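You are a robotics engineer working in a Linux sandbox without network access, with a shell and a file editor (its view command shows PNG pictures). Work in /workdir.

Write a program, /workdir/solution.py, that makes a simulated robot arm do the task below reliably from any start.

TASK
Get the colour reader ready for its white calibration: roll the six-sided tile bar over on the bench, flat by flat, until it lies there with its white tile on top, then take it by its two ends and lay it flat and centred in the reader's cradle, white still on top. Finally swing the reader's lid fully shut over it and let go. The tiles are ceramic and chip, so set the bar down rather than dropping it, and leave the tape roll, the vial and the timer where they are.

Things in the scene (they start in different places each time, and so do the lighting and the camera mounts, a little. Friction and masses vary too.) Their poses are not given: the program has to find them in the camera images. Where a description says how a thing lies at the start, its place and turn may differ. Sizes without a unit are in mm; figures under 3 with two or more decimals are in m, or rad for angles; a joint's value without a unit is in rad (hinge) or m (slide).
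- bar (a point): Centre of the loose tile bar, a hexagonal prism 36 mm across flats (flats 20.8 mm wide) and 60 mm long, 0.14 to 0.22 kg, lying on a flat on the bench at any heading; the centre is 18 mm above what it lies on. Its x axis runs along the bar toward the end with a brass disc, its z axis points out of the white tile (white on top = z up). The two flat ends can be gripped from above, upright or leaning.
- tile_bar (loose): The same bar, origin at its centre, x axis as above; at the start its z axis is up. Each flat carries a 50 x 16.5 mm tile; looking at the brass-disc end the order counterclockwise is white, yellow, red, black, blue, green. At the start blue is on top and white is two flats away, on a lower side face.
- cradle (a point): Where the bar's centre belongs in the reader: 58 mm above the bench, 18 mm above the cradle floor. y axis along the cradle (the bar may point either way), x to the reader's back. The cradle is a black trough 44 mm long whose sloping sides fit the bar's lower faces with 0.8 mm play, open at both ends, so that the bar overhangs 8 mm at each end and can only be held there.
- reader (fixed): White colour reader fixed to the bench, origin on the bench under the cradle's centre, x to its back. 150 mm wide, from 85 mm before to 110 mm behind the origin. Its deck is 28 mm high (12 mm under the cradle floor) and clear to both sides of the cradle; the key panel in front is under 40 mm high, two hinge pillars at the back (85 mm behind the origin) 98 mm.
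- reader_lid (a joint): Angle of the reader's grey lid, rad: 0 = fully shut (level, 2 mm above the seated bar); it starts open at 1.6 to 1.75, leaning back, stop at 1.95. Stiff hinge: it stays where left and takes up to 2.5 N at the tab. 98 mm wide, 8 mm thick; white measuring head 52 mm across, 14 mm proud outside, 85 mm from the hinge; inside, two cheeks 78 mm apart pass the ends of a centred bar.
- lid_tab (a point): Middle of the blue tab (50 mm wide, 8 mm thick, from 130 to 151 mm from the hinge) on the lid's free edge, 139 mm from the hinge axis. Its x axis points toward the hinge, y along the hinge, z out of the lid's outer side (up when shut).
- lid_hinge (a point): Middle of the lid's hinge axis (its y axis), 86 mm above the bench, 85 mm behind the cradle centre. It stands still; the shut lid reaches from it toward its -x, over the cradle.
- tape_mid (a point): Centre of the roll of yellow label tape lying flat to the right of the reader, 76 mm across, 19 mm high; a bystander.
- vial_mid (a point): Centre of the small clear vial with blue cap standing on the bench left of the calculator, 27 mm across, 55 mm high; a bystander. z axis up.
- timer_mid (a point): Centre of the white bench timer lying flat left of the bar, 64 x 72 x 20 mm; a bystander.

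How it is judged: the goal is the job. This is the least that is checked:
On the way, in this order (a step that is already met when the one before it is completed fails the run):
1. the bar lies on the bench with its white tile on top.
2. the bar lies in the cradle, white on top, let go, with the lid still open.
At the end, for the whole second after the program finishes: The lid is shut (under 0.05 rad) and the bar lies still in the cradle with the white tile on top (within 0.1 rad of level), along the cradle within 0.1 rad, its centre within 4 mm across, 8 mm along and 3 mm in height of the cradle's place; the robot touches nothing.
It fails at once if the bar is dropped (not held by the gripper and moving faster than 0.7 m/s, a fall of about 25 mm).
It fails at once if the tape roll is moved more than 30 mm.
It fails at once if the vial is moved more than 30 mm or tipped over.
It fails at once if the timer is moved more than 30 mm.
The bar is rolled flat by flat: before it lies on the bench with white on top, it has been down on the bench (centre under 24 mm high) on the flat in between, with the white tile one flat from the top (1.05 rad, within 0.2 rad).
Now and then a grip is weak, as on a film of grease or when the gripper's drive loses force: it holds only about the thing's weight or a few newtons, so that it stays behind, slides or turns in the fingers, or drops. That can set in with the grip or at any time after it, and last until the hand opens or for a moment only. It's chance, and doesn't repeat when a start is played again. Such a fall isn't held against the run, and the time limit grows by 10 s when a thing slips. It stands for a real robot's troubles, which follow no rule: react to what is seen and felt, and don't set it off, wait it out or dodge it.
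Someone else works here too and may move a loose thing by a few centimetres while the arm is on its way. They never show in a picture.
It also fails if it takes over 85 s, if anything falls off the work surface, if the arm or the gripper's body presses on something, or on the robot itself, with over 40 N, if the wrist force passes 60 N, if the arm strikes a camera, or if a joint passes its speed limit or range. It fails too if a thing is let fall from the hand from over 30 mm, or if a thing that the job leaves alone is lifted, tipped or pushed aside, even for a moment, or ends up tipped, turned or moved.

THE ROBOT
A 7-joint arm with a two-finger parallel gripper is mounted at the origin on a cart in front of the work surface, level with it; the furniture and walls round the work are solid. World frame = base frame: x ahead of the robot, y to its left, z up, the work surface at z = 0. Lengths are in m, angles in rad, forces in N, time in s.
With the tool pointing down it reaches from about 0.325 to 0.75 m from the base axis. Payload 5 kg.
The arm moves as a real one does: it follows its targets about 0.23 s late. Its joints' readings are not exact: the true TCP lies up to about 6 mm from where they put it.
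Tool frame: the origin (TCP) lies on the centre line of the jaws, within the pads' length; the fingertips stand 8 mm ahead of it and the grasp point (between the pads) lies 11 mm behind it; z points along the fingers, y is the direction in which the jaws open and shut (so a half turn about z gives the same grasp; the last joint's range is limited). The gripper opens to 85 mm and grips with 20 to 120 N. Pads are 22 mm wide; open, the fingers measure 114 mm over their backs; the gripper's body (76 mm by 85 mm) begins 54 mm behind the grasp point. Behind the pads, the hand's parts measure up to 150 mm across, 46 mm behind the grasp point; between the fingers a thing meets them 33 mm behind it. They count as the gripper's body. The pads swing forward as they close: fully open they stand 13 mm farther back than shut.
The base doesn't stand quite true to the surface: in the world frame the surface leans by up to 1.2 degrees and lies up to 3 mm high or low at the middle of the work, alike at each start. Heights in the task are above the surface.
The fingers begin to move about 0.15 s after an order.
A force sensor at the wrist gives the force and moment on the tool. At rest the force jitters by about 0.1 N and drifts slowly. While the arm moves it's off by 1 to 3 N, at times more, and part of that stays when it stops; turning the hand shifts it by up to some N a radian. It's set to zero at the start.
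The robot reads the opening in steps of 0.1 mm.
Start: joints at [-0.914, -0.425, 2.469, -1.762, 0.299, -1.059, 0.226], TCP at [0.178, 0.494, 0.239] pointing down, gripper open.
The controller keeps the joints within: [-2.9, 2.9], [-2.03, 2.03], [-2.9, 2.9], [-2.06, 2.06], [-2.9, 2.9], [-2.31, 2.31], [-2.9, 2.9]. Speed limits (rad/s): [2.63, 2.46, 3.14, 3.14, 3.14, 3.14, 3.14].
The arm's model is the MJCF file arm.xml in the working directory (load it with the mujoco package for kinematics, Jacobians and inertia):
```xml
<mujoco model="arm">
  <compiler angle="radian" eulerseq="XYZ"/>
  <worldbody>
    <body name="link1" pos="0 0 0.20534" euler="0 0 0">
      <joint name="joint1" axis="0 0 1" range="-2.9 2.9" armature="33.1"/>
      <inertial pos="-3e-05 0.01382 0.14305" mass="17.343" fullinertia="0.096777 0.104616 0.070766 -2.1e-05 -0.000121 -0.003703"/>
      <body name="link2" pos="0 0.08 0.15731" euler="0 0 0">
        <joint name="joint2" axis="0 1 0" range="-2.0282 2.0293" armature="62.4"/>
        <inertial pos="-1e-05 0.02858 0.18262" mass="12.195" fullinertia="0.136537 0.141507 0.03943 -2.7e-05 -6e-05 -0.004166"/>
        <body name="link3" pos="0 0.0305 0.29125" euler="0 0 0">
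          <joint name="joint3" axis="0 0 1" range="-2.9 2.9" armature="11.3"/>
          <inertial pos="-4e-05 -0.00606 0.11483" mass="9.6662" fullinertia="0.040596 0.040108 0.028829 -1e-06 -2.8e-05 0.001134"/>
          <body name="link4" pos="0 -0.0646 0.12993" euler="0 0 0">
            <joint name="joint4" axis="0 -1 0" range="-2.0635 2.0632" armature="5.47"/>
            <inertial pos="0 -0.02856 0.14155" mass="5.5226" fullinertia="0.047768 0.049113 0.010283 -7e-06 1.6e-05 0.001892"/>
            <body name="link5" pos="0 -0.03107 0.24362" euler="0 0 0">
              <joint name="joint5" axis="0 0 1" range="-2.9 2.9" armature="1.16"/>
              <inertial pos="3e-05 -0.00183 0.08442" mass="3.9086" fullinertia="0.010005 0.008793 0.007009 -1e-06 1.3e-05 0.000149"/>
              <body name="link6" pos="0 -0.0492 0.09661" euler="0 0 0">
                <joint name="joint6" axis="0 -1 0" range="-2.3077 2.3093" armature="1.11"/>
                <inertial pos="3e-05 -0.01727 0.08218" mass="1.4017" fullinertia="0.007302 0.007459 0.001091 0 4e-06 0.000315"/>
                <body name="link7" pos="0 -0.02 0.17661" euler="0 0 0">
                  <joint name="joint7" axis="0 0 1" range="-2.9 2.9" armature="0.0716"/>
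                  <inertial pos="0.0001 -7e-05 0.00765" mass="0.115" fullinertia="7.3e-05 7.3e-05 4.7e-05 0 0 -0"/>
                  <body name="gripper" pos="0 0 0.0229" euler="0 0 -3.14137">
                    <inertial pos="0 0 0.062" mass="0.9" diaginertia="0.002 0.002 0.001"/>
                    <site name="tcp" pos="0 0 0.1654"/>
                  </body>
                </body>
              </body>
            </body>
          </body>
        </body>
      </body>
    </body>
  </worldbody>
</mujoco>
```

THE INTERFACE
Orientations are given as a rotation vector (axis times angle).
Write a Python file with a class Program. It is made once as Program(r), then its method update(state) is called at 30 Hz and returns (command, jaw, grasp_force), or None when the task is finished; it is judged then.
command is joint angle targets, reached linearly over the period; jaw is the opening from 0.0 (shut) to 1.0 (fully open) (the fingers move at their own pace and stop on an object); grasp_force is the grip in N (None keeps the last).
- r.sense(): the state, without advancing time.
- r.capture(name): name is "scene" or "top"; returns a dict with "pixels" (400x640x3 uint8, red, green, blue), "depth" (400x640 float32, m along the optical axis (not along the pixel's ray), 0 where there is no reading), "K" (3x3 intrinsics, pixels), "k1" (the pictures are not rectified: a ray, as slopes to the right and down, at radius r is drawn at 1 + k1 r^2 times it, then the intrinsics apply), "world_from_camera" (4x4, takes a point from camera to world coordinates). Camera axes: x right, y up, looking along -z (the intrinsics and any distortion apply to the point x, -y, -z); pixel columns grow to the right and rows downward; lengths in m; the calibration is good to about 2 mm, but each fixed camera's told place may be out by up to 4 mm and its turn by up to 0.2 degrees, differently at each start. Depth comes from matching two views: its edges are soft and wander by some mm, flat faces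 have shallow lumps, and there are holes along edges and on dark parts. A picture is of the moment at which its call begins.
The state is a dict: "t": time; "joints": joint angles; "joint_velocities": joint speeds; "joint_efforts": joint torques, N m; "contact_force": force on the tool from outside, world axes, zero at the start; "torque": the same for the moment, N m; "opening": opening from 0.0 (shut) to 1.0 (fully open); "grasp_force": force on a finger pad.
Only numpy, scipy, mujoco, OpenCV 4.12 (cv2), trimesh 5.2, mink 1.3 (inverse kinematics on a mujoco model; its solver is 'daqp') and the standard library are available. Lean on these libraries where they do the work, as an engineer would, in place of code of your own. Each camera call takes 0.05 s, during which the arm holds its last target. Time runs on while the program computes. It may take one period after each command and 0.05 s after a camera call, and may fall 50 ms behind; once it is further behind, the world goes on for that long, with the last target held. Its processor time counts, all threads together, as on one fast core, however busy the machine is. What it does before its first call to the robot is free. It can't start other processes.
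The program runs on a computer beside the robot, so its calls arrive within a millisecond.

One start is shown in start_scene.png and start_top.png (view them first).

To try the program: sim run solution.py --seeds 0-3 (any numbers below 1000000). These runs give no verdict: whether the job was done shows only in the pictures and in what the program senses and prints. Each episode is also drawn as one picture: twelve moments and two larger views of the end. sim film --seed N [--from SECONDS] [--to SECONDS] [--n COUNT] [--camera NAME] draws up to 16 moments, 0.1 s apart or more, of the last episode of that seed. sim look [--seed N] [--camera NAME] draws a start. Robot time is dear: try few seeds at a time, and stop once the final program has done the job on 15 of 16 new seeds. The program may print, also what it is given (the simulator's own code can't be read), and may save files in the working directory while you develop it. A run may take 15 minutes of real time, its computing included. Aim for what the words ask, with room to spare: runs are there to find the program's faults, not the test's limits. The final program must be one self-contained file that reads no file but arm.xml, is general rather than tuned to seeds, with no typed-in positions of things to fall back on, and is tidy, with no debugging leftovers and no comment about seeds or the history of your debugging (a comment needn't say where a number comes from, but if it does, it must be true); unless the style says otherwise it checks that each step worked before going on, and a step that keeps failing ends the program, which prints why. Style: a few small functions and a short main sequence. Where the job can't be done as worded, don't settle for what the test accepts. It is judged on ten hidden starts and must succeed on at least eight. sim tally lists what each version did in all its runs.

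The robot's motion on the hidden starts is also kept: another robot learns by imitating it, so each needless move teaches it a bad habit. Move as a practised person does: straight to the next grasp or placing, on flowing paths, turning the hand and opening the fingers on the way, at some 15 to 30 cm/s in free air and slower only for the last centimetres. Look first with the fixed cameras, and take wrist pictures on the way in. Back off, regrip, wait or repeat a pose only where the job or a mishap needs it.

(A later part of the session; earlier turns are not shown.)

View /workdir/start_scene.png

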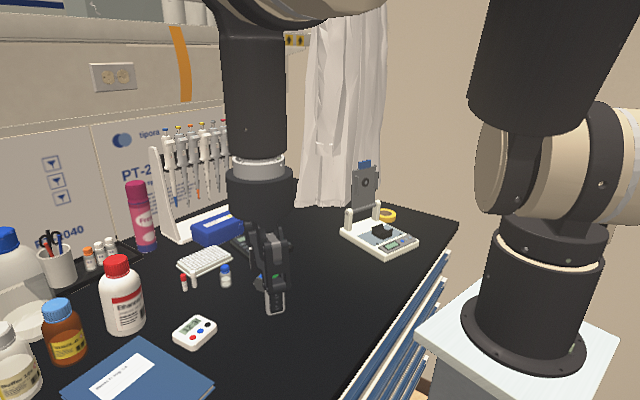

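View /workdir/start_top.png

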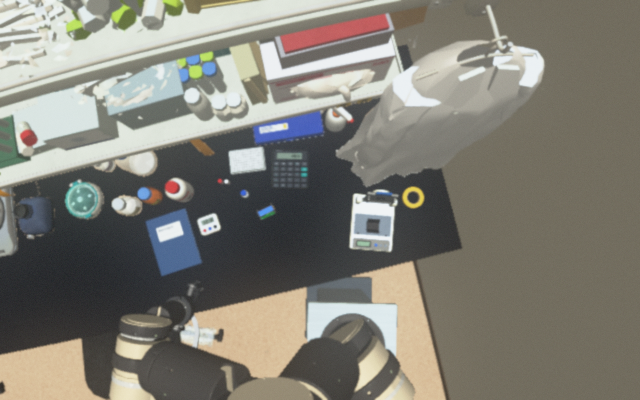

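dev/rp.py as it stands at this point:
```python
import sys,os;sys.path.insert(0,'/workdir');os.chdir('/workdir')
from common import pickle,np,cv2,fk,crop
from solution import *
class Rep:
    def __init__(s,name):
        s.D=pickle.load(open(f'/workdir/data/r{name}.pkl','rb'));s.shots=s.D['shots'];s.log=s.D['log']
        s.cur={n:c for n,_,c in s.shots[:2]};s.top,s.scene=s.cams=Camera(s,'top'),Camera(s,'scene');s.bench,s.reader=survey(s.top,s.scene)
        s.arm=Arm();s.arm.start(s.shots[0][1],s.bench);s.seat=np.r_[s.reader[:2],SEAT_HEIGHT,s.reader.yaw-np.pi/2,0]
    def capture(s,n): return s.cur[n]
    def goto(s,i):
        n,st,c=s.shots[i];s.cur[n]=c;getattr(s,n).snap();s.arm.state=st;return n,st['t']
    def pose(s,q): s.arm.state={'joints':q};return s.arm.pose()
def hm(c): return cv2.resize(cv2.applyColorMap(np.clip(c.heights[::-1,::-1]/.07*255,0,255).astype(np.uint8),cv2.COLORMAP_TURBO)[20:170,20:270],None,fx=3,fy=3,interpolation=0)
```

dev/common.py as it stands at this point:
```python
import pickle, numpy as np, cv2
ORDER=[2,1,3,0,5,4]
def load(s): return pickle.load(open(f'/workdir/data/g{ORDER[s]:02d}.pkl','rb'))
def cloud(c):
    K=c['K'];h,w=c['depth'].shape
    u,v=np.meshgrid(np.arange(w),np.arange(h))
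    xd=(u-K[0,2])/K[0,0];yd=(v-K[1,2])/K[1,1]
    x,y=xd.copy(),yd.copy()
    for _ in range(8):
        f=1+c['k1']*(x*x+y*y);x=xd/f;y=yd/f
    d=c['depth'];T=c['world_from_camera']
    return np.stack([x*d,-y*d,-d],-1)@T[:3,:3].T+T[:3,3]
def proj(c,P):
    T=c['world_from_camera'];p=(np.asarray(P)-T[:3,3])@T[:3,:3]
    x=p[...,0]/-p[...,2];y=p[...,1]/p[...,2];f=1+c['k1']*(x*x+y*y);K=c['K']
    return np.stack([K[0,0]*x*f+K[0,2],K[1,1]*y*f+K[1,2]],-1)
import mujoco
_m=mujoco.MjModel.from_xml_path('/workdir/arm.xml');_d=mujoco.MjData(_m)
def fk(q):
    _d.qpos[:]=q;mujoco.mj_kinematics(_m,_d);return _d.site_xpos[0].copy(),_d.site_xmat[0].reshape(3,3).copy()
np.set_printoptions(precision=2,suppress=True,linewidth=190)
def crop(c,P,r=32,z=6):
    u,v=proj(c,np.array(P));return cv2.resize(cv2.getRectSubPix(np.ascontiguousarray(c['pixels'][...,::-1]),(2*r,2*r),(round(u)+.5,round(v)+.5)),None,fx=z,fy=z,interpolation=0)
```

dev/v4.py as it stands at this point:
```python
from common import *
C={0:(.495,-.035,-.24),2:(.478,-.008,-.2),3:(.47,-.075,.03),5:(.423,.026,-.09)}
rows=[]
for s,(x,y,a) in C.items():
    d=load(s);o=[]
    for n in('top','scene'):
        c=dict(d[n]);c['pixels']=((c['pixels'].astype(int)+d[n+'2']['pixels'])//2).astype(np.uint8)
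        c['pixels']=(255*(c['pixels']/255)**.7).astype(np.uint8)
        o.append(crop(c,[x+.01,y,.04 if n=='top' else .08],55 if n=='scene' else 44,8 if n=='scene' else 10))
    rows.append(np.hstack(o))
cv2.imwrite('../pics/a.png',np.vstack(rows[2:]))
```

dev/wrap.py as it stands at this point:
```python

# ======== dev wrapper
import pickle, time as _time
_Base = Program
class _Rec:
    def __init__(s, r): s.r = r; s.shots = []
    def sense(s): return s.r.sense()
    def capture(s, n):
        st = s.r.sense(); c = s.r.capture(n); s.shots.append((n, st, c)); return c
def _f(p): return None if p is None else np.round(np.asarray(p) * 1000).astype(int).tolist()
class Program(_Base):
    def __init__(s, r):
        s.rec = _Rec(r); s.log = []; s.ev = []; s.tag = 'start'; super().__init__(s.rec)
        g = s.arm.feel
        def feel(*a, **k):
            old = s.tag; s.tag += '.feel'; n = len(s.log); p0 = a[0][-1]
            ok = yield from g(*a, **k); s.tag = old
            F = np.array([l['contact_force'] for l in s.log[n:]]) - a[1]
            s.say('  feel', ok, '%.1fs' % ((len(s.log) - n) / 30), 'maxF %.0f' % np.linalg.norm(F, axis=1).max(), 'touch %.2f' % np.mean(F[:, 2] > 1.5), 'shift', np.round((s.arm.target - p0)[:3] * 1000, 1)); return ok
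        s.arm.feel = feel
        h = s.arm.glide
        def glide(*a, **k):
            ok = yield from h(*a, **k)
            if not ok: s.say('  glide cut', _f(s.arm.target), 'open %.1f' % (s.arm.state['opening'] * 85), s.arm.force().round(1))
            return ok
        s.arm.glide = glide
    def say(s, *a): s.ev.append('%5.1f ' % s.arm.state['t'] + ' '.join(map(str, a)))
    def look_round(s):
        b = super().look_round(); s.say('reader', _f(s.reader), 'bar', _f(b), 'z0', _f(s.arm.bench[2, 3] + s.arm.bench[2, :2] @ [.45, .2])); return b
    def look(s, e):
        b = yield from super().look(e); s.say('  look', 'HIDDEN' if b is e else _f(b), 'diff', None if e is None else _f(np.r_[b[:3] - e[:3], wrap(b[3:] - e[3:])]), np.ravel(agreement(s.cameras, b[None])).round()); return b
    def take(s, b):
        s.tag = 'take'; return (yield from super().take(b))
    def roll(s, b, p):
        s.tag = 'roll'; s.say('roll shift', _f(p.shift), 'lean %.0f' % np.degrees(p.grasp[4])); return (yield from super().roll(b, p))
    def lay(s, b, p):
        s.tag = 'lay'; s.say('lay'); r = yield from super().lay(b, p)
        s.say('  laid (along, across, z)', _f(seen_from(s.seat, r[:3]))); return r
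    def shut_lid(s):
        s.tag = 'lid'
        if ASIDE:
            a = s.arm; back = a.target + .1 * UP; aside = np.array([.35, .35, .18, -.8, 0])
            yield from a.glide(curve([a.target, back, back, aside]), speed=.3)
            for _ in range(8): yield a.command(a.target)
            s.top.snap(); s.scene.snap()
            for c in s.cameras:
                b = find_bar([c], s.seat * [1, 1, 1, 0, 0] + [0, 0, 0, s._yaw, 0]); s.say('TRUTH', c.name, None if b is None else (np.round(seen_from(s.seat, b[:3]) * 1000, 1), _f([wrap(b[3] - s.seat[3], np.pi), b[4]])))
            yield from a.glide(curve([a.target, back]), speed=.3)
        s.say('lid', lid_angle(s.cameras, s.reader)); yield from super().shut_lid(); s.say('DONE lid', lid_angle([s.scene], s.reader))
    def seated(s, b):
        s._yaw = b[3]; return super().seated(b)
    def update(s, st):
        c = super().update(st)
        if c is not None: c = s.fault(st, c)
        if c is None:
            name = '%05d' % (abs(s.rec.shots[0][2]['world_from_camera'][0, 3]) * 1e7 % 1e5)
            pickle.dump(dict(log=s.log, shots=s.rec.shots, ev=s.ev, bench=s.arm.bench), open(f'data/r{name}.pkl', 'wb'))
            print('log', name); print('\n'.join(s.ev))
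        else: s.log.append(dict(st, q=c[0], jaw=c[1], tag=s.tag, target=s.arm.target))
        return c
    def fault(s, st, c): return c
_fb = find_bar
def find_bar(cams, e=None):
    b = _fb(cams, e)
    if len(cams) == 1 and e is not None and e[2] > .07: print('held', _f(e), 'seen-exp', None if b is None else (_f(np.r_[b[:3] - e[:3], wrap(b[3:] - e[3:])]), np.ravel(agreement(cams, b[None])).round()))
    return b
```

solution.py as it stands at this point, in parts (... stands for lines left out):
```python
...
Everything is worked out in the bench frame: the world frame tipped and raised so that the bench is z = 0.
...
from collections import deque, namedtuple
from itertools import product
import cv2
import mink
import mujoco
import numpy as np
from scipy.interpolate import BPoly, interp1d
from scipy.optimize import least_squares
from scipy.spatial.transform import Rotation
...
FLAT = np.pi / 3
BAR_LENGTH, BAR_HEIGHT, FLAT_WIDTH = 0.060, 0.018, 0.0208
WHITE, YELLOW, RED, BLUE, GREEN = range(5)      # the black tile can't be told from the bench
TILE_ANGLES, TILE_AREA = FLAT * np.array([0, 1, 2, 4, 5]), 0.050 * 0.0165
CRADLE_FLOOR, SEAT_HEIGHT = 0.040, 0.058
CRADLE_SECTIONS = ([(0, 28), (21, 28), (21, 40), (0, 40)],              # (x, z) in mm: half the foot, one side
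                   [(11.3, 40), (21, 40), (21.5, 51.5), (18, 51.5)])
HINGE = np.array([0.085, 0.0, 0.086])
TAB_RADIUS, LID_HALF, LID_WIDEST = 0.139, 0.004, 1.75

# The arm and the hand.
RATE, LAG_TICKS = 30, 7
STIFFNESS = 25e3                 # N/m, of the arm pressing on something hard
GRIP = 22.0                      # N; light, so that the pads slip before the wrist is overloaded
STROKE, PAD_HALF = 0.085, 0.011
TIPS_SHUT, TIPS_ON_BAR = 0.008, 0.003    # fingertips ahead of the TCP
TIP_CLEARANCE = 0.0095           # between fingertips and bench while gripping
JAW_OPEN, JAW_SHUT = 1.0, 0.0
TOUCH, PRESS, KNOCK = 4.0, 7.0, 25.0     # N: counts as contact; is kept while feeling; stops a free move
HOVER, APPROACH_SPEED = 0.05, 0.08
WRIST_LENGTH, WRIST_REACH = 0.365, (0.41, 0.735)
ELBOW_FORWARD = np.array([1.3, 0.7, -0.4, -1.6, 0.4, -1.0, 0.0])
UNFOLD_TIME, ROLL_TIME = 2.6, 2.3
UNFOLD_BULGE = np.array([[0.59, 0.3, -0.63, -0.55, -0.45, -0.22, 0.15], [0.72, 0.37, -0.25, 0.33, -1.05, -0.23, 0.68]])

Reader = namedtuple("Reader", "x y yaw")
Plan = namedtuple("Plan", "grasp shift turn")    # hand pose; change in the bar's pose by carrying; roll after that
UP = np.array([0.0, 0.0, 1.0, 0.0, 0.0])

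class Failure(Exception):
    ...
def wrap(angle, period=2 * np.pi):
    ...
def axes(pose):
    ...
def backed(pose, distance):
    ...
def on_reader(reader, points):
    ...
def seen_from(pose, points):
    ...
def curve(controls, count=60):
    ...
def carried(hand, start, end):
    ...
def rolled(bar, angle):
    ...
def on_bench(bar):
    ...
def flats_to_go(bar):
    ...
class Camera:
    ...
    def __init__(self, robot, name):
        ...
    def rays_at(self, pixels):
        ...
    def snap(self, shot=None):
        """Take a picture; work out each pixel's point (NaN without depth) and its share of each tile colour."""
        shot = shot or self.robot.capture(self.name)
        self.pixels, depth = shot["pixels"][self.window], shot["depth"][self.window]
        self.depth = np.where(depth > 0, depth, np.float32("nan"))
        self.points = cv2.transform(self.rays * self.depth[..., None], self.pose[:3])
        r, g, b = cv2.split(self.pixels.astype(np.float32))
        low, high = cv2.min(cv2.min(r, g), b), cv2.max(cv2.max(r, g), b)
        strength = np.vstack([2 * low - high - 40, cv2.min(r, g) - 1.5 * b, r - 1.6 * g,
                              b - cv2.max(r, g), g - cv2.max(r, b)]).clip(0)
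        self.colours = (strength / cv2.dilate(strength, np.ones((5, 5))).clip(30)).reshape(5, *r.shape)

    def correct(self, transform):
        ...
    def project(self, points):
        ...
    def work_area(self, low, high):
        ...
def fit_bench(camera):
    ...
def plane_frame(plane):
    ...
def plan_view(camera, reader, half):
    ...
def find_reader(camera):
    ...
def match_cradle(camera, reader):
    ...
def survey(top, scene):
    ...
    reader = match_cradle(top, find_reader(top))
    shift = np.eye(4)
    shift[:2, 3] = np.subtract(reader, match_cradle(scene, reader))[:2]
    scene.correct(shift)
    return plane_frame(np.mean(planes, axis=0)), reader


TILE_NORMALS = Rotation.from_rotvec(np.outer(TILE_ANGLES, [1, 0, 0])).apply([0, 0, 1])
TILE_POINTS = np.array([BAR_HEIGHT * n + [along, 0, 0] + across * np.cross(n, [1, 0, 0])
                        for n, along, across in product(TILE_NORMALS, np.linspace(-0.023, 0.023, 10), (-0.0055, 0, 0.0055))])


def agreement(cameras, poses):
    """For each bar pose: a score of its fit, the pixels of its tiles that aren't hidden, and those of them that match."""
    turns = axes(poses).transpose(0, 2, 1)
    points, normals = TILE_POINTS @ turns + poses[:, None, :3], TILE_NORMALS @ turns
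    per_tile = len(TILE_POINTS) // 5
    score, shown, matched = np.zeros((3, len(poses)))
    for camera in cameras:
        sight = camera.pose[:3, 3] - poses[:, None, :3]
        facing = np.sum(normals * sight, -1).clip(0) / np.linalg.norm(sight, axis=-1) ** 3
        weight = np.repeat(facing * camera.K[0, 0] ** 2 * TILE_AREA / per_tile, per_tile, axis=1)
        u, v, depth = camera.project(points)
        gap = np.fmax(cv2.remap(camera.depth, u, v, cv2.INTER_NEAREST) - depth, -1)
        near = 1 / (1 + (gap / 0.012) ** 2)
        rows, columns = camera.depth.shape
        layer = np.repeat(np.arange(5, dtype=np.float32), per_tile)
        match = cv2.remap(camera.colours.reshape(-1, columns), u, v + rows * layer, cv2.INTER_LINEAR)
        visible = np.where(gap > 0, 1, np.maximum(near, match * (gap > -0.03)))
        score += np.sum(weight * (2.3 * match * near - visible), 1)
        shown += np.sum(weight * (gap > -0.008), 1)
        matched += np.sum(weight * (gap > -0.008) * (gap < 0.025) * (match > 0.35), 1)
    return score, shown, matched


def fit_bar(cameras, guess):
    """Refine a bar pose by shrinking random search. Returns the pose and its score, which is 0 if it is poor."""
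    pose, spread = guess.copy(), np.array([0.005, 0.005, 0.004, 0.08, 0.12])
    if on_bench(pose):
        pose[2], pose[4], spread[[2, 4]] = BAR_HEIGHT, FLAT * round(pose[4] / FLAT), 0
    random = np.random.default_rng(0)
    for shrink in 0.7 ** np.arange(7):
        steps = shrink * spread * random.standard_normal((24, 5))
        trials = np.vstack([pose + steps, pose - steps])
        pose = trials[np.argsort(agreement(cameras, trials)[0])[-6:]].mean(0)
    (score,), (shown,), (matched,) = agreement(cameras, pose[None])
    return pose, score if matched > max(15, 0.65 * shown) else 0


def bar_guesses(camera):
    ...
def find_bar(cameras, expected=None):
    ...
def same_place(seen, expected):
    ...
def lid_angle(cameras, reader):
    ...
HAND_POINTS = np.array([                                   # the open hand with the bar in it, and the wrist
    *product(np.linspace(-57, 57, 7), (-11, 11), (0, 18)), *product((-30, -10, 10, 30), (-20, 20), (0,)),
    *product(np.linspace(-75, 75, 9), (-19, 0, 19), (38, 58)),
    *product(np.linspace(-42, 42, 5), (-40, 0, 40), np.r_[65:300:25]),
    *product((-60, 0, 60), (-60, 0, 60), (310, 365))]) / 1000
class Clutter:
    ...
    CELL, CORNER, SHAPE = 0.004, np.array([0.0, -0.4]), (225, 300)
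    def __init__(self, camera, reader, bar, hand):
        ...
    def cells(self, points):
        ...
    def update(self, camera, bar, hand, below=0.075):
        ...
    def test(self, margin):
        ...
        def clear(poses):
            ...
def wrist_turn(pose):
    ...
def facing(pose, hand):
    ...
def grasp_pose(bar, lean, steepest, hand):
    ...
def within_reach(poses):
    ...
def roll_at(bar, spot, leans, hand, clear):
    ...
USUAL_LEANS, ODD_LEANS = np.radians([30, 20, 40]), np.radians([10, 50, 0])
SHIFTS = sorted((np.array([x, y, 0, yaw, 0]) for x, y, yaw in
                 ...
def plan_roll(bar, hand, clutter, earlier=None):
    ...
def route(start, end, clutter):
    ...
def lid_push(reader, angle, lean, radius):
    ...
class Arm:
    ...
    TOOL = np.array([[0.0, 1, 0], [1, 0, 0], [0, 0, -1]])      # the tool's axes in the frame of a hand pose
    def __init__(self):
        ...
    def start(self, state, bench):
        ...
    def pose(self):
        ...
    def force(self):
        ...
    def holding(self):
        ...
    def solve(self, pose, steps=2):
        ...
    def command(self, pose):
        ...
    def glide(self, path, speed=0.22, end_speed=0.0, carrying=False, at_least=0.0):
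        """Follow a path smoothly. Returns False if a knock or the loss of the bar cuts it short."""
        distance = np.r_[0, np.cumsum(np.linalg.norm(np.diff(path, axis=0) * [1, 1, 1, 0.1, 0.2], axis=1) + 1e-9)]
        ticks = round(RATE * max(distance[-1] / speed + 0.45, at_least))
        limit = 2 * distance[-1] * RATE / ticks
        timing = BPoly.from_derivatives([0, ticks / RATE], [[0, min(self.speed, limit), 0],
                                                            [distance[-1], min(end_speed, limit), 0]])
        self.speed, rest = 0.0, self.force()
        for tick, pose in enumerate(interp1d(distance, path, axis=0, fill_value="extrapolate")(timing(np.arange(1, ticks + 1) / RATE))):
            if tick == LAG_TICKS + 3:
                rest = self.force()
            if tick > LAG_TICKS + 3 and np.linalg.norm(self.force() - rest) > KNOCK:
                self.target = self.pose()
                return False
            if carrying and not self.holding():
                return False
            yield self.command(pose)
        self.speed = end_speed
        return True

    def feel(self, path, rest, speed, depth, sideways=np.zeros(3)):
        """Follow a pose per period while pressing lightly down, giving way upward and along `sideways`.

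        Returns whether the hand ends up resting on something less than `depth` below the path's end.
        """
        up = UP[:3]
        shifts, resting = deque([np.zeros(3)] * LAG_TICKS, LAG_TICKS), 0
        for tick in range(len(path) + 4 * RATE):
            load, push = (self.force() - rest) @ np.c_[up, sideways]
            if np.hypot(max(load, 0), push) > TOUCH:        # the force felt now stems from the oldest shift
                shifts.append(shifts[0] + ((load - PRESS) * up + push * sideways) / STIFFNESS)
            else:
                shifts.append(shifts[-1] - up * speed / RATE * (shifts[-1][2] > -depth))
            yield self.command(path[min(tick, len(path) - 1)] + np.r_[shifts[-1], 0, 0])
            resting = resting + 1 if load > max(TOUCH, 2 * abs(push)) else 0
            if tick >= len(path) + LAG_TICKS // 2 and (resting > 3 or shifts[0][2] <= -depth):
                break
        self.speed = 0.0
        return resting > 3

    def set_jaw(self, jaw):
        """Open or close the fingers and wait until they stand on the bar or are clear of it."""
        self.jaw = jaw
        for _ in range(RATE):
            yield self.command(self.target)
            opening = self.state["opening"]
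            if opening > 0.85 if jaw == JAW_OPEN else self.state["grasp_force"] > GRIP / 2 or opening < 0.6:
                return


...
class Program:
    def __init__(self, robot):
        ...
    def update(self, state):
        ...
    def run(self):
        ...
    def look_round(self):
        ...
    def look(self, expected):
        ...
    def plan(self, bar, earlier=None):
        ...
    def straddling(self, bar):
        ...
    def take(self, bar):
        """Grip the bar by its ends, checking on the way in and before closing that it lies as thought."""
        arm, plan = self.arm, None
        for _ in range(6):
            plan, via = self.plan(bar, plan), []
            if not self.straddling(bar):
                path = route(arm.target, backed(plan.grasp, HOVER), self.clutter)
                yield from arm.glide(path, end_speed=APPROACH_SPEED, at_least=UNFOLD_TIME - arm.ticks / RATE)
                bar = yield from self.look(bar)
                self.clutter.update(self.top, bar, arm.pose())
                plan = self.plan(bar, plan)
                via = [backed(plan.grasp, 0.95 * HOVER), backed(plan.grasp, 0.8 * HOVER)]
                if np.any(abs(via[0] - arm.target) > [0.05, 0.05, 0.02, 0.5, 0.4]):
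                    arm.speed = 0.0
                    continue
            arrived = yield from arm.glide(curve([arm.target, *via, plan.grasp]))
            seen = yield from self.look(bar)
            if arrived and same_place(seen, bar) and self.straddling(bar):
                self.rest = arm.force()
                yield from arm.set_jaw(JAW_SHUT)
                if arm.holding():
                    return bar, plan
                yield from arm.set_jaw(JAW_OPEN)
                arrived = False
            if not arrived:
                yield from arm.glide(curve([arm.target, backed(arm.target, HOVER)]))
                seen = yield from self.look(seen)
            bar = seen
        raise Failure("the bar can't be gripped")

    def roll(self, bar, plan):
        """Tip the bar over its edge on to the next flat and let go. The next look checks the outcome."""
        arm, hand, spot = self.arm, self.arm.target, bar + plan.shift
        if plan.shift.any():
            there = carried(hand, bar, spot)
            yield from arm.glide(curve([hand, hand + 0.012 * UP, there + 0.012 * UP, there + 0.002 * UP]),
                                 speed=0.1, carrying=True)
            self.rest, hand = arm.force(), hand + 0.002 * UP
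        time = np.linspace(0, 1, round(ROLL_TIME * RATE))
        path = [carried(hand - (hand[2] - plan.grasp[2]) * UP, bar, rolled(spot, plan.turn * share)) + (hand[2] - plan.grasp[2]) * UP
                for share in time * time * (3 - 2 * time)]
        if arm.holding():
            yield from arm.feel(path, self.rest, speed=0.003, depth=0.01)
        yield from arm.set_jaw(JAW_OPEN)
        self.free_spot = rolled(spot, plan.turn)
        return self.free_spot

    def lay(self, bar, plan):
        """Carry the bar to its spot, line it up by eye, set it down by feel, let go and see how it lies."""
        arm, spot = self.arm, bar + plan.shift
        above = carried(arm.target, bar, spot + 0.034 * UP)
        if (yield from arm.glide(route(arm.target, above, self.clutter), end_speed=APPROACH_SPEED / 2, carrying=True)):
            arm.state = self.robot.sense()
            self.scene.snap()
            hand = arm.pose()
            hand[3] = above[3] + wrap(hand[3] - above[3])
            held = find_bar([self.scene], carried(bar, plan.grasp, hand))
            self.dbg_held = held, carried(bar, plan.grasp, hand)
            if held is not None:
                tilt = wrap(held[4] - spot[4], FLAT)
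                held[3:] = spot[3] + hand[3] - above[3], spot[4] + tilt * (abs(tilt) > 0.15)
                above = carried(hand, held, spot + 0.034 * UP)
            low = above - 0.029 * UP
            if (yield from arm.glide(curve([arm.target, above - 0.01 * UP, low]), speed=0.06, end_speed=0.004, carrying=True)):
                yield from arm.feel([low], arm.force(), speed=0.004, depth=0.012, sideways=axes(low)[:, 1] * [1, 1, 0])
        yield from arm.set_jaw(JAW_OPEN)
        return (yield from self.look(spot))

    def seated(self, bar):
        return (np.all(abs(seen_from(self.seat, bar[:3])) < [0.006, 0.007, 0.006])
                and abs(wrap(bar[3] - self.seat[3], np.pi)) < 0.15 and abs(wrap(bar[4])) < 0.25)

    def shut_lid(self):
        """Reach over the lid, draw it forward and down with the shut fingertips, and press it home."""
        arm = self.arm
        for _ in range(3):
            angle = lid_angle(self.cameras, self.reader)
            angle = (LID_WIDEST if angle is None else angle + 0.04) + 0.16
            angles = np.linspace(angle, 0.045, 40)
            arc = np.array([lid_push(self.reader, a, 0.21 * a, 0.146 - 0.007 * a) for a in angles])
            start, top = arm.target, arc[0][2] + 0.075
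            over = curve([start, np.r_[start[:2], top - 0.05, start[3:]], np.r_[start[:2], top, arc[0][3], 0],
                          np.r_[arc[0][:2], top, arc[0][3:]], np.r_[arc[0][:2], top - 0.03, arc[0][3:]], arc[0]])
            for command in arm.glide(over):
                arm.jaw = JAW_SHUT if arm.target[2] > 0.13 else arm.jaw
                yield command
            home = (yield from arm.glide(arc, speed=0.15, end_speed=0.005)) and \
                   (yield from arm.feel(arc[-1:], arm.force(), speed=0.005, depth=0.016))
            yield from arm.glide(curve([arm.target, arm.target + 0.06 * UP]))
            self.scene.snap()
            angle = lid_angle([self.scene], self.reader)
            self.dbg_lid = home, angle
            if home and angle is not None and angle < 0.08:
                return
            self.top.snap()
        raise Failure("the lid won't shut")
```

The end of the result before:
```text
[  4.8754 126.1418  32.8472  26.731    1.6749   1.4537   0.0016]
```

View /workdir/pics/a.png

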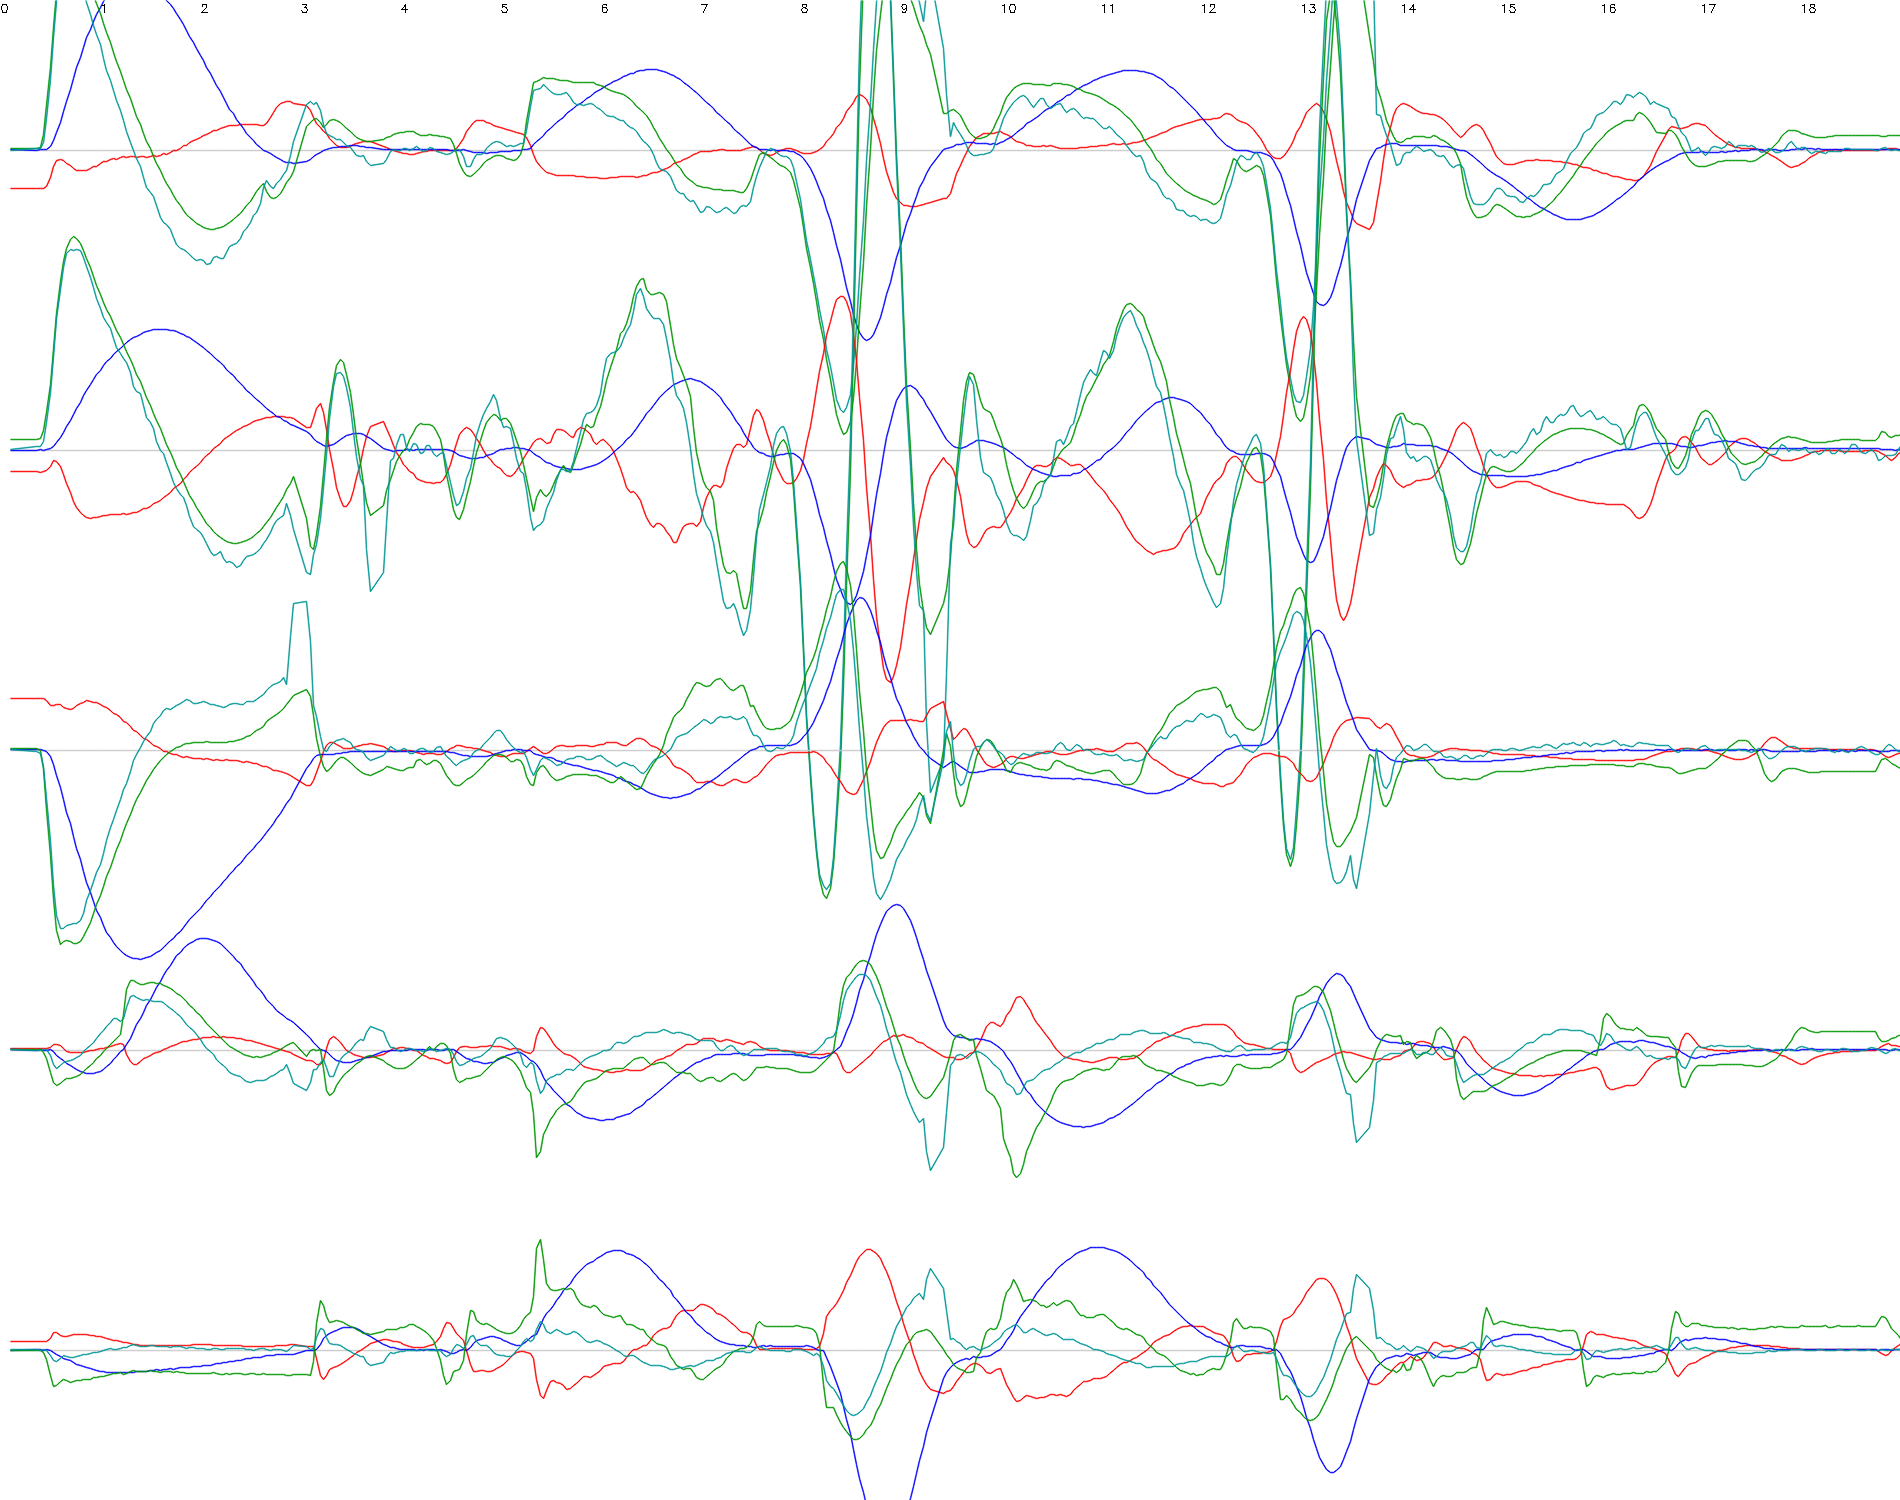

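```bash
cd /workdir/dev; cat > id4.py <<'E'
exec(open('id3.py').read().split("W,H=")[0])
from scipy import signal
tt=np.arange(0,t[-1],.002);CC=C(tt);dt=np.r_[np.diff(t),1/30]
from scipy.ndimage import maximum_filter1d
good=maximum_filter1d(dt,15)<.04
free=good&(np.linalg.norm([l['contact_force'] for l in L],axis=1)<12)
for j in range(7):
    best=[]
    for dd in np.arange(0,.17,.01):
      for tf in np.arange(0.001,.17,.01):
        bb,aa=signal.bilinear([1],[tf,1],500);u=np.interp(t,tt,signal.lfilter(bb,aa,np.interp(tt-dd,tt,CC[:,j])-CC[0,j]))+CC[0,j]
        e=u-J[:,j];X=np.c_[TA[:,j]-G[:,j],V[:,j],np.ones(len(t))];k=np.linalg.lstsq(X[free],e[free],rcond=None)[0];best.append((np.std((e-X@k)[free])*1000,dd,tf,1/k[0],k[1],k[2]*1000))
    best.sort();print(j,np.array(best[0]),np.array(best[3]))
    X=np.c_[I[:,j],np.tanh(V[:,j]/.02),V[:,j]];k=np.linalg.lstsq(X[free],(TA-G)[free,j],rcond=None)[0];print('     inertia,fric,visc',k,np.std(((TA-G)[:,j]-X@k)[free]))
E
python id4.py
```

```text
[  4.8754 126.1418  32.8472  26.731    1.6749   1.4537   0.0016]
0 [    1.2203     0.09       0.081  22904.5426     0.0528     0.0172] [    1.2235     0.1        0.081  33788.6545     0.0431     0.0212]
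     inertia,fric,visc [0.9518 8.5687 8.0812] 2.8739699436743074
1 [    1.7371     0.06       0.081  10684.4481     0.0788     1.2914] [    1.7492     0.06       0.071  10312.6351     0.0884     1.3146]
     inertia,fric,visc [0.9737 6.6547 4.0703] 2.424693715978938
2 [   0.6368    0.07      0.111  8921.7368    0.0427    0.3726] [    0.657      0.09       0.111  17412.7273     0.0231     0.3261]
     inertia,fric,visc [0.9428 4.4615 2.3914] 1.44707301170824
3 [    0.8524     0.08       0.111  15186.4971     0.0348     0.1657] [   0.8594    0.07      0.111  9296.6342    0.0445    0.2045]
     inertia,fric,visc [0.9142 4.0393 0.7789] 1.2757970653383348
4 [   0.6326    0.16      0.111  5155.933    -0.046    -0.1678] [   0.6376    0.11      0.121  8319.8348   -0.0044   -0.131 ]
     inertia,fric,visc [0.9262 1.9809 0.0254] 0.3927422068713718
5 [   0.6004    0.12      0.121  9760.7712   -0.0149    0.0438] [   0.6074    0.08      0.121  6685.0828    0.025     0.0163]
     inertia,fric,visc [0.9009 1.7404 0.3696] 0.4956161606115345
6 [    0.4222     0.07       0.121  12301.0245     0.0348     0.0637] [   0.4624    0.05      0.101  1015.725     0.0742    0.0605]
     inertia,fric,visc [0.9166 0.1807 0.0027] 0.04942520837432424
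```

```bash
cd /workdir/dev; cat > id5.py <<'E'
exec(open('id4.py').read().split("for j in range(7):\n    best")[0])
def lp(y,tf,dd=0,raw=False):
    z=y if raw else np.interp(tt,t,y)
    bb,aa=signal.bilinear([1],[tf,1],500);return np.interp(t,tt,signal.lfilter(bb,aa,np.interp(tt-dd,tt,z)-z[0]))+z[0]
W,H=1900,400;img=np.full((3*H,W,3),255,np.uint8);T0,T1=0,30
def plot(j,y,col,sc): cv2.polylines(img,[np.c_[(t-T0)/(T1-T0)*W,j*H+H/2-y*sc].astype(np.int32)],False,col,1,cv2.LINE_AA)
for j in range(6):
    best=[];N=TA[:,j]-G[:,j]
    F=[N,lp(N,.1),lp(N,.3),lp(N,1.),V[:,j],lp(V[:,j],.3),np.tanh(V[:,j]/.02),np.ones(len(t))]
    for dd in np.arange(0,.17,.02):
      for tf in np.arange(0.001,.17,.02):
        e=lp(CC[:,j],tf,dd,True)-J[:,j];X=np.array(F).T;k=np.linalg.lstsq(X[free],e[free],rcond=None)[0];best.append((np.std((e-X@k)[free])*1000,dd,tf,k*1000,e-X@k))
    b=min(best,key=lambda b:b[0]);print(j,np.array(b[:3]),b[3])
    if j<3: plot(j,b[4]*1000,(0,0,255),25);plot(j,V[:,j],(255,0,0),120);plot(j,N,(0,150,0),1);plot(j,0*t,(200,200,200),1)
cv2.imwrite('../pics/a.png',img)
E
python id5.py
```

View /workdir/pics/a.png

```text
[  4.8754 126.1418  32.8472  26.731    1.6749   1.4537   0.0016]
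0 [0.9384 0.04   0.161 ] [  0.0759   0.186   -0.2661   0.0801  50.8602 -27.6663  -1.098    0.0196]
1 [1.3154 0.04   0.161 ] [  0.0695   0.0735  -0.2991   0.1588  83.8798 -67.141   -0.2972   1.3534]
2 [0.4704 0.06   0.121 ] [ 0.1741 -0.001   0.0484 -0.2804 47.082  -2.9408 -0.0991  0.2643]
3 [0.7471 0.08   0.141 ] [  0.0835   0.2253  -0.276   -0.0618  15.834  -10.5135   0.0291   0.0955]
4 [0.4792 0.12   0.141 ] [  0.1123   0.9338  -0.9852  -0.0039 -23.8101 -11.299   -0.2273  -0.0254]
5 [0.4502 0.08   0.141 ] [ 0.3729  0.6828 -1.302   0.4395 14.2174 -8.9341 -0.312   0.0178]
```

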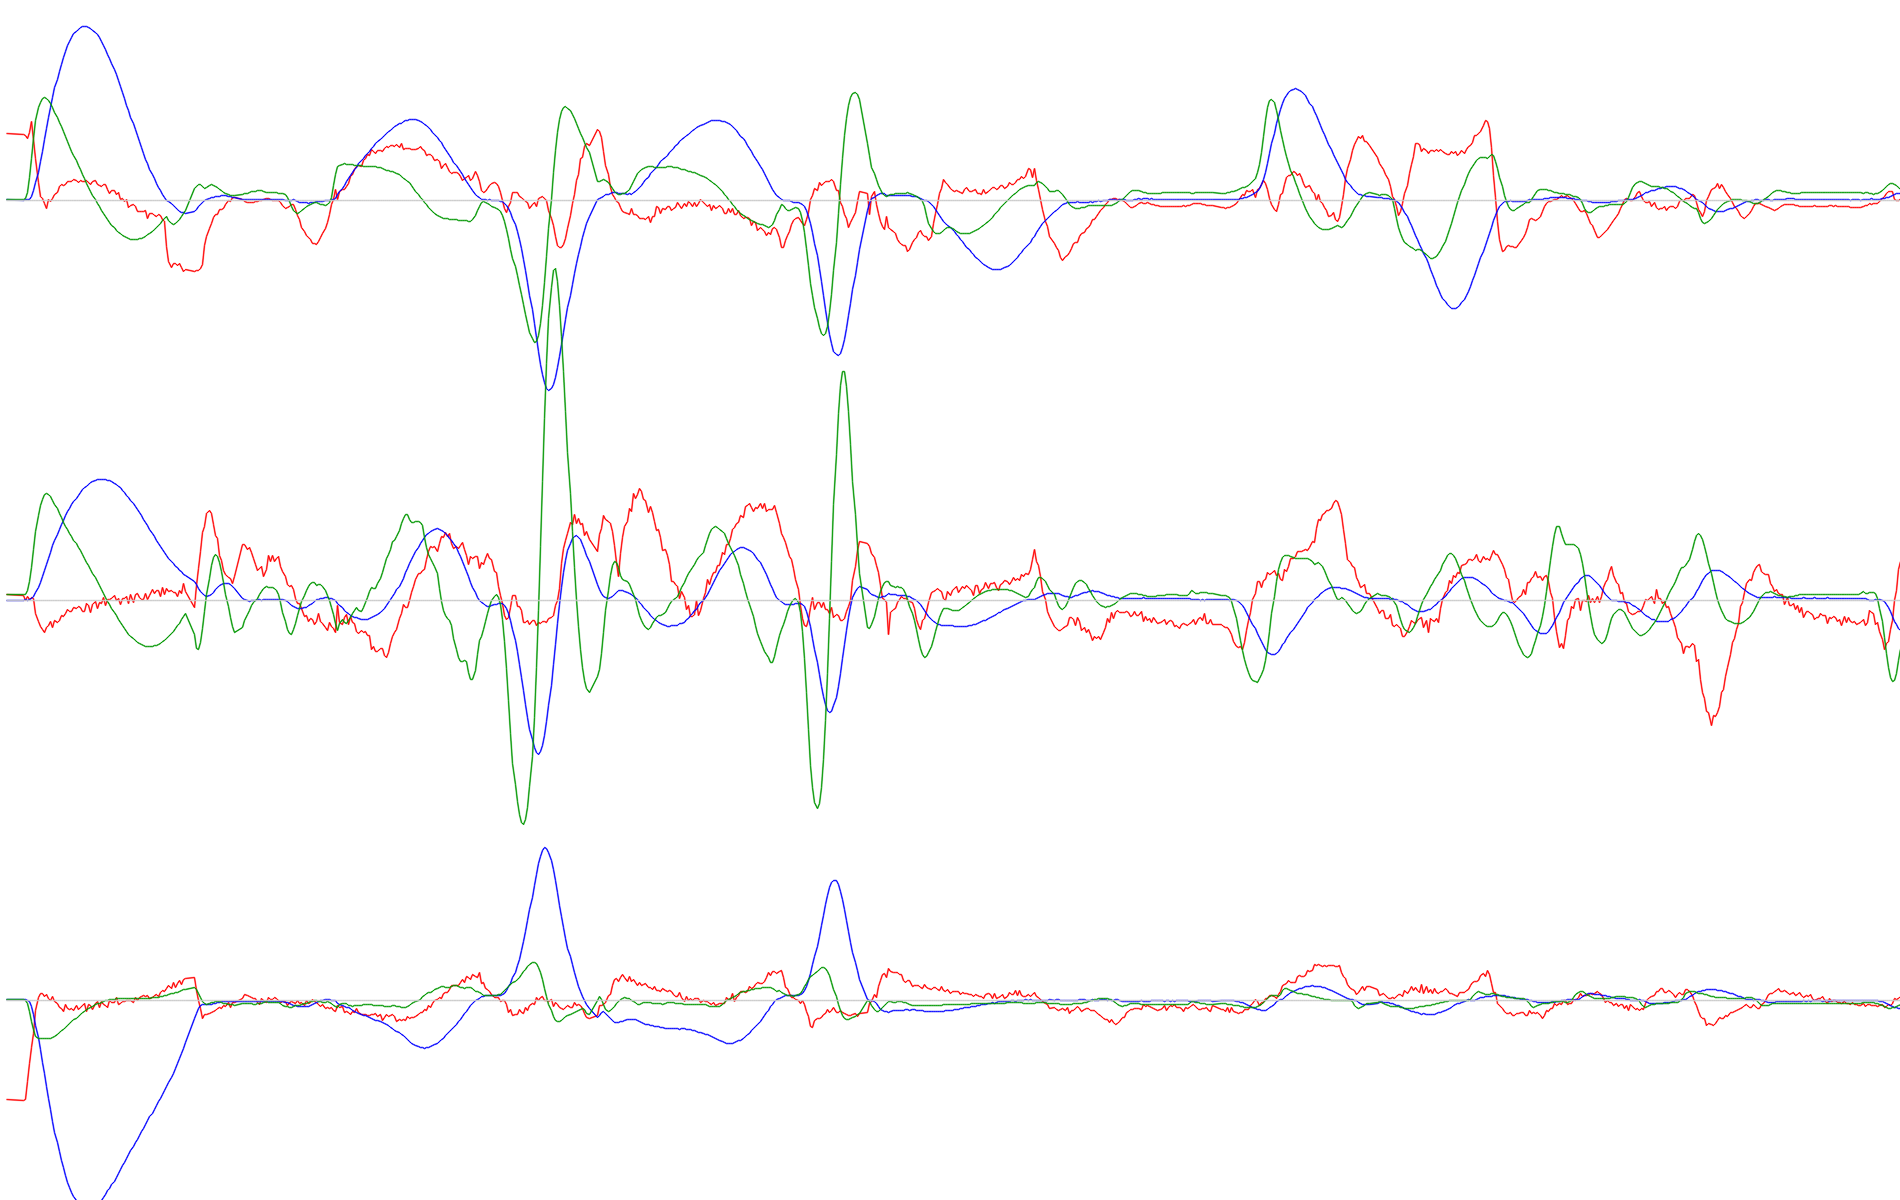

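```bash
cd /workdir; python - <<'E'
s=open('solution.py').read()
a=s.index("    def feel(self");b=s.index("    def set_jaw")
s=s[:a]+'''    def tip_over(self, path, rest):
        """Follow a pose per period, raised or lowered so that what is held stays lightly on the bench."""
        sent, lifts, levels = (deque([first] * LAG_TICKS, LAG_TICKS) for first in (path[0][2], 0.0, 0.0))
        for pose in path:
            load, above = (self.force() - rest)[2], self.pose()[2] - sent[0]
            if load > TOUCH:        # what is felt now stems from the oldest command; a rising bench keeps rising
                level = lifts[0] + max(load / STIFFNESS, above)
                lift = level + np.clip(level - levels[0], 0, 0.001) - PRESS / STIFFNESS
            else:                   # sink, unless the hand is only trailing above its target
                level = min(levels[-1], lifts[0] + above)
                lift = lifts[-1] - FEEL_SPEED / RATE * (above < 0.0005)
            sent.append(pose[2] + lift), lifts.append(lift), levels.append(level)
            yield self.command(pose + lift * UP)

    def set_down(self, rest, depth, sideways=np.zeros(3)):
        """Sink until the hand rests on something, giving way along `sideways`. False if nothing is met in `depth`."""
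        start, up, resting = self.target, UP[:3], 0
        shifts, self.speed = deque([np.zeros(3)] * LAG_TICKS, LAG_TICKS), 0.0
        for _ in range(6 * RATE):
            load, push = (self.force() - rest) @ np.c_[up, sideways]
            resting = resting + 1 if load > max(TOUCH, 2 * abs(push)) else 0
            if resting > 3 or shifts[0][2] < -depth:
                break
            if np.hypot(max(load, 0), push) > TOUCH:
                shifts.append(shifts[0] + ((load - PRESS) * up + push * sideways) / STIFFNESS)
            else:
                shifts.append(shifts[-1] - up * FEEL_SPEED / RATE)
            yield self.command(start + np.r_[shifts[-1], 0, 0])
        return resting > 3

'''+s[b:]
a=s.index("        arm, hand, spot = self.arm, self.arm.target, bar + plan.shift");b=s.index("        yield from arm.set_jaw(JAW_OPEN)\n        self.free_spot")
s=s[:a]+'''        arm, spot = self.arm, bar + plan.shift
        hand = arm.target + max(arm.pose()[2] - arm.target[2], 0) * UP
        if plan.shift.any():
            there = carried(hand, bar, spot)
            yield from arm.glide(curve([hand, hand + 0.01 * UP, there + 0.008 * UP, there + 0.002 * UP]),
                                 speed=0.08, carrying=True)
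            hand = hand + 0.002 * UP
        if arm.holding():
            time = np.linspace(0, 1, round(ROLL_TIME * RATE))
            yield from arm.tip_over([carried(hand, bar, rolled(spot, plan.turn * share))
                                     for share in time * time * (3 - 2 * time)], self.rest)
            yield from arm.set_down(self.rest, depth=0.008)
'''+s[b:]
s=s.replace("yield from arm.feel([low], arm.force(), speed=0.004, depth=0.012, sideways","yield from arm.set_down(arm.force(), depth=0.012, sideways").replace("arm.feel(arc[-1:], arm.force(), speed=0.005, depth=0.016)","arm.set_down(arm.force(), depth=0.016)")
s=s.replace("end_speed=0.004","end_speed=FEEL_SPEED").replace("end_speed=0.005","end_speed=FEEL_SPEED").replace("HOVER, APPROACH_SPEED = 0.05, 0.08","HOVER, APPROACH_SPEED, FEEL_SPEED = 0.05, 0.08, 0.0035")
s=s.replace("TOUCH, PRESS, KNOCK = 4.0, 7.0","TOUCH, PRESS, KNOCK = 4.0, 6.0").replace("ROLL_TIME = 2.6, 2.3","ROLL_TIME = 2.6, 2.6").replace("[1, 1, 1, 0.1, 0.2]","[1, 1, 1, 0.1, 0.3]").replace("GRIP = 22.0 ","GRIP = 20.0 ").replace("STIFFNESS = 25e3","STIFFNESS = 28e3")
s=s.replace("arrived = yield from arm.glide(curve([arm.target, *via, plan.grasp]))","arrived = yield from arm.glide(curve([arm.target, *via, plan.grasp]), speed=0.12 if via else 0.22)")
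# vision
s=s.replace("b - cv2.max(r, g), g - cv2.max(r, b)]","b - 1.2 * cv2.max(r, g), g - 1.3 * cv2.max(r, b)]").replace(".clip(30))",".clip(25))")
s=s.replace("weight = np.repeat(facing * camera.K[0, 0] ** 2 * TILE_AREA / per_tile","weight = np.repeat(facing * TILE_TRUST * camera.K[0, 0] ** 2 * TILE_AREA / per_tile")
s=s.replace("TILE_NORMALS = Rot","TILE_TRUST = np.array([0.4, 1, 1, 1, 1])         # many other things are white\nTILE_NORMALS = Rot")
s=s.replace("def fit_bar(cameras, guess):","def fit_bar(cameras, guess, turning=1):").replace("np.array([0.005, 0.005, 0.004, 0.08, 0.12])","np.array([0.005, 0.005, 0.004, 0.08 * turning, 0.12 * turning])")
s=s.replace("spot[4] + tilt * (abs(tilt) > 0.15)\n","spot[4] + tilt * (abs(tilt) > 0.22)\n                held = fit_bar([self.scene], held, turning=0)[0]\n")
s=s.replace("abs(wrap(bar[4])) < 0.25","abs(wrap(bar[4])) < 0.3")
open('solution.py','w').write(s)
w=open('dev/wrap.py').read()
a=w.index("        g = s.arm.feel");b=w.index("        h = s.arm.glide")
w=w[:a]+'''        def hook(name, ri):
            g = getattr(s.arm, name)
            def f(*a, **k):
                old = s.tag; s.tag += '.feel' if name == 'tip_over' else '.down'; n = len(s.log); p0 = a[0][-1] if name == 'tip_over' else s.arm.target
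                ok = yield from g(*a, **k); s.tag = old
                F = np.array([l['contact_force'] for l in s.log[n:]] + [s.arm.force()]) - a[ri]
                s.say('  ' + name, ok, '%.1fs' % ((len(s.log) - n) / 30), 'maxF %.0f' % np.linalg.norm(F, axis=1).max(), 'touch %.2f' % np.mean(F[:, 2] > 1.), 'shift', np.round((s.arm.target - p0)[:3] * 1000, 1)); return ok
            setattr(s.arm, name, f)
        hook('tip_over', 1); hook('set_down', 0)
'''+w[b:]
open('dev/wrap.py','w').write(w)
m=open('dev/mc.py').read()
a=m.index("def feel(");b=m.index("def one(")
m=m[:a]+'''def tip(s,path,rest):
    for p in path: yield s.command(p)
def down(s,rest,depth,sideways=0):
    for p in range(20): yield s.command(s.target)
    s.speed=0;return True
Arm.tip_over=tip;Arm.set_down=down;S.fit_bar=lambda c,g,turning:(g,1)
'''+m[b:]
open('dev/mc.py','w').write(m)
E
cat > dev/t4.py <<'E'
from rp import *
from common import load
class R:
    def __init__(s,d): s.d=d
    def capture(s,n): return s.d[n]
for s in range(6):
    r=R(load(s));cams=[Camera(r,'top'),Camera(r,'scene')];survey(*cams);G=np.array([g for c in cams for g in bar_guesses(c)]);o=np.argsort(-agreement(cams,G)[0])
    b=find_bar(cams);print(s,len(G),b*1000,np.ravel(agreement(cams,b[None])))
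    F=[fit_bar(cams,g) for g in G[o[:25]]];F=[(p,np.ravel(agreement(cams,p[None]))) for p,_ in F if not same_place(p,b)]
    for p,a in sorted(F,key=lambda f:-f[1][0])[:3]: print('      false',p*1000,a,'%.2f'%(a[2]/a[1]))
E
cd dev; python t4.py
```

```text
0 110 [ 476.02  389.27   18.   1718.89 2094.4 ] [135.53 216.32 200.13]
      false [  493.97   390.13    18.   -1400.72 -3141.59] [-21.28  52.25  25.79] 0.49
      false [  494.15   390.5     18.   -1390.04 -3141.59] [-21.43  53.42  27.07] 0.51
      false [  475.97   389.55    18.   -1341.51 -4188.79] [-52.5  317.05 144.94] 0.46
1 90 [ 453.38  239.3    18.   -767.09 2094.4 ] [ 71.95 106.11  95.04]
      false [  462.17   247.08    23.78  -680.83 -3457.79] [37.4  61.88 53.9 ] 0.87
      false [  453.93   238.55    18.    2400.97 -4188.79] [30.21 94.42 66.66] 0.71
      false [  464.67   248.53    18.    -724.73 -3141.59] [-9.79 45.99 17.94] 0.39
2 90 [  472.53   327.73    18.   -2908.23  2094.4 ] [103.71 142.25 137.98]
      false [  471.11   326.15    18.     190.62 -4188.79] [ 15.31 108.79  65.96] 0.61
      false [  562.23   382.13    35.99  -592.93 -3393.53] [-26.84 105.2   53.06] 0.50
      false [  474.54   308.63    18.   -2924.48 -3141.59] [-27.52  50.48  13.18] 0.26
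3 100 [  433.03   289.71    18.   -2253.52  2094.4 ] [66.29 99.02 91.04]
      false [  441.1    280.08    22.91 -2363.63 -3446.72] [22.85 63.03 46.  ] 0.73
      false [  433.57   289.57    18.     914.91 -4188.79] [ 13.14 108.51  64.61] 0.60
      false [  423.13   306.33    26.4    807.52 -3156.3 ] [-7.65 63.83 32.06] 0.50
4 130 [  469.88   311.9     18.   -1986.44  2094.4 ] [166.04 210.63 205.08]
      false [  478.67   306.78    26.23 -2008.39 -3477.35] [ 62.77 108.3   96.43] 0.89
      false [  481.08   312.06    27.79 -1626.49 -3439.54] [ 47.9  118.14  92.43] 0.78
      false [  469.88   305.65    26.87 -2389.16 -3439.03] [ 21.8  126.51  79.41] 0.63
5 110 [  401.23   302.25    18.   -2582.22  2094.4 ] [ 76.8  112.43 104.2 ]
      false [  402.15   302.05    18.     536.26 -4188.79] [ 30.36 119.04  77.58] 0.65
      false [  407.28   291.69    22.33 -2713.76 -3417.71] [26.71 76.09 55.35] 0.73
      false [  399.2    310.64    18.     499.41 -3141.59] [-12.45  64.12  29.36] 0.46
```

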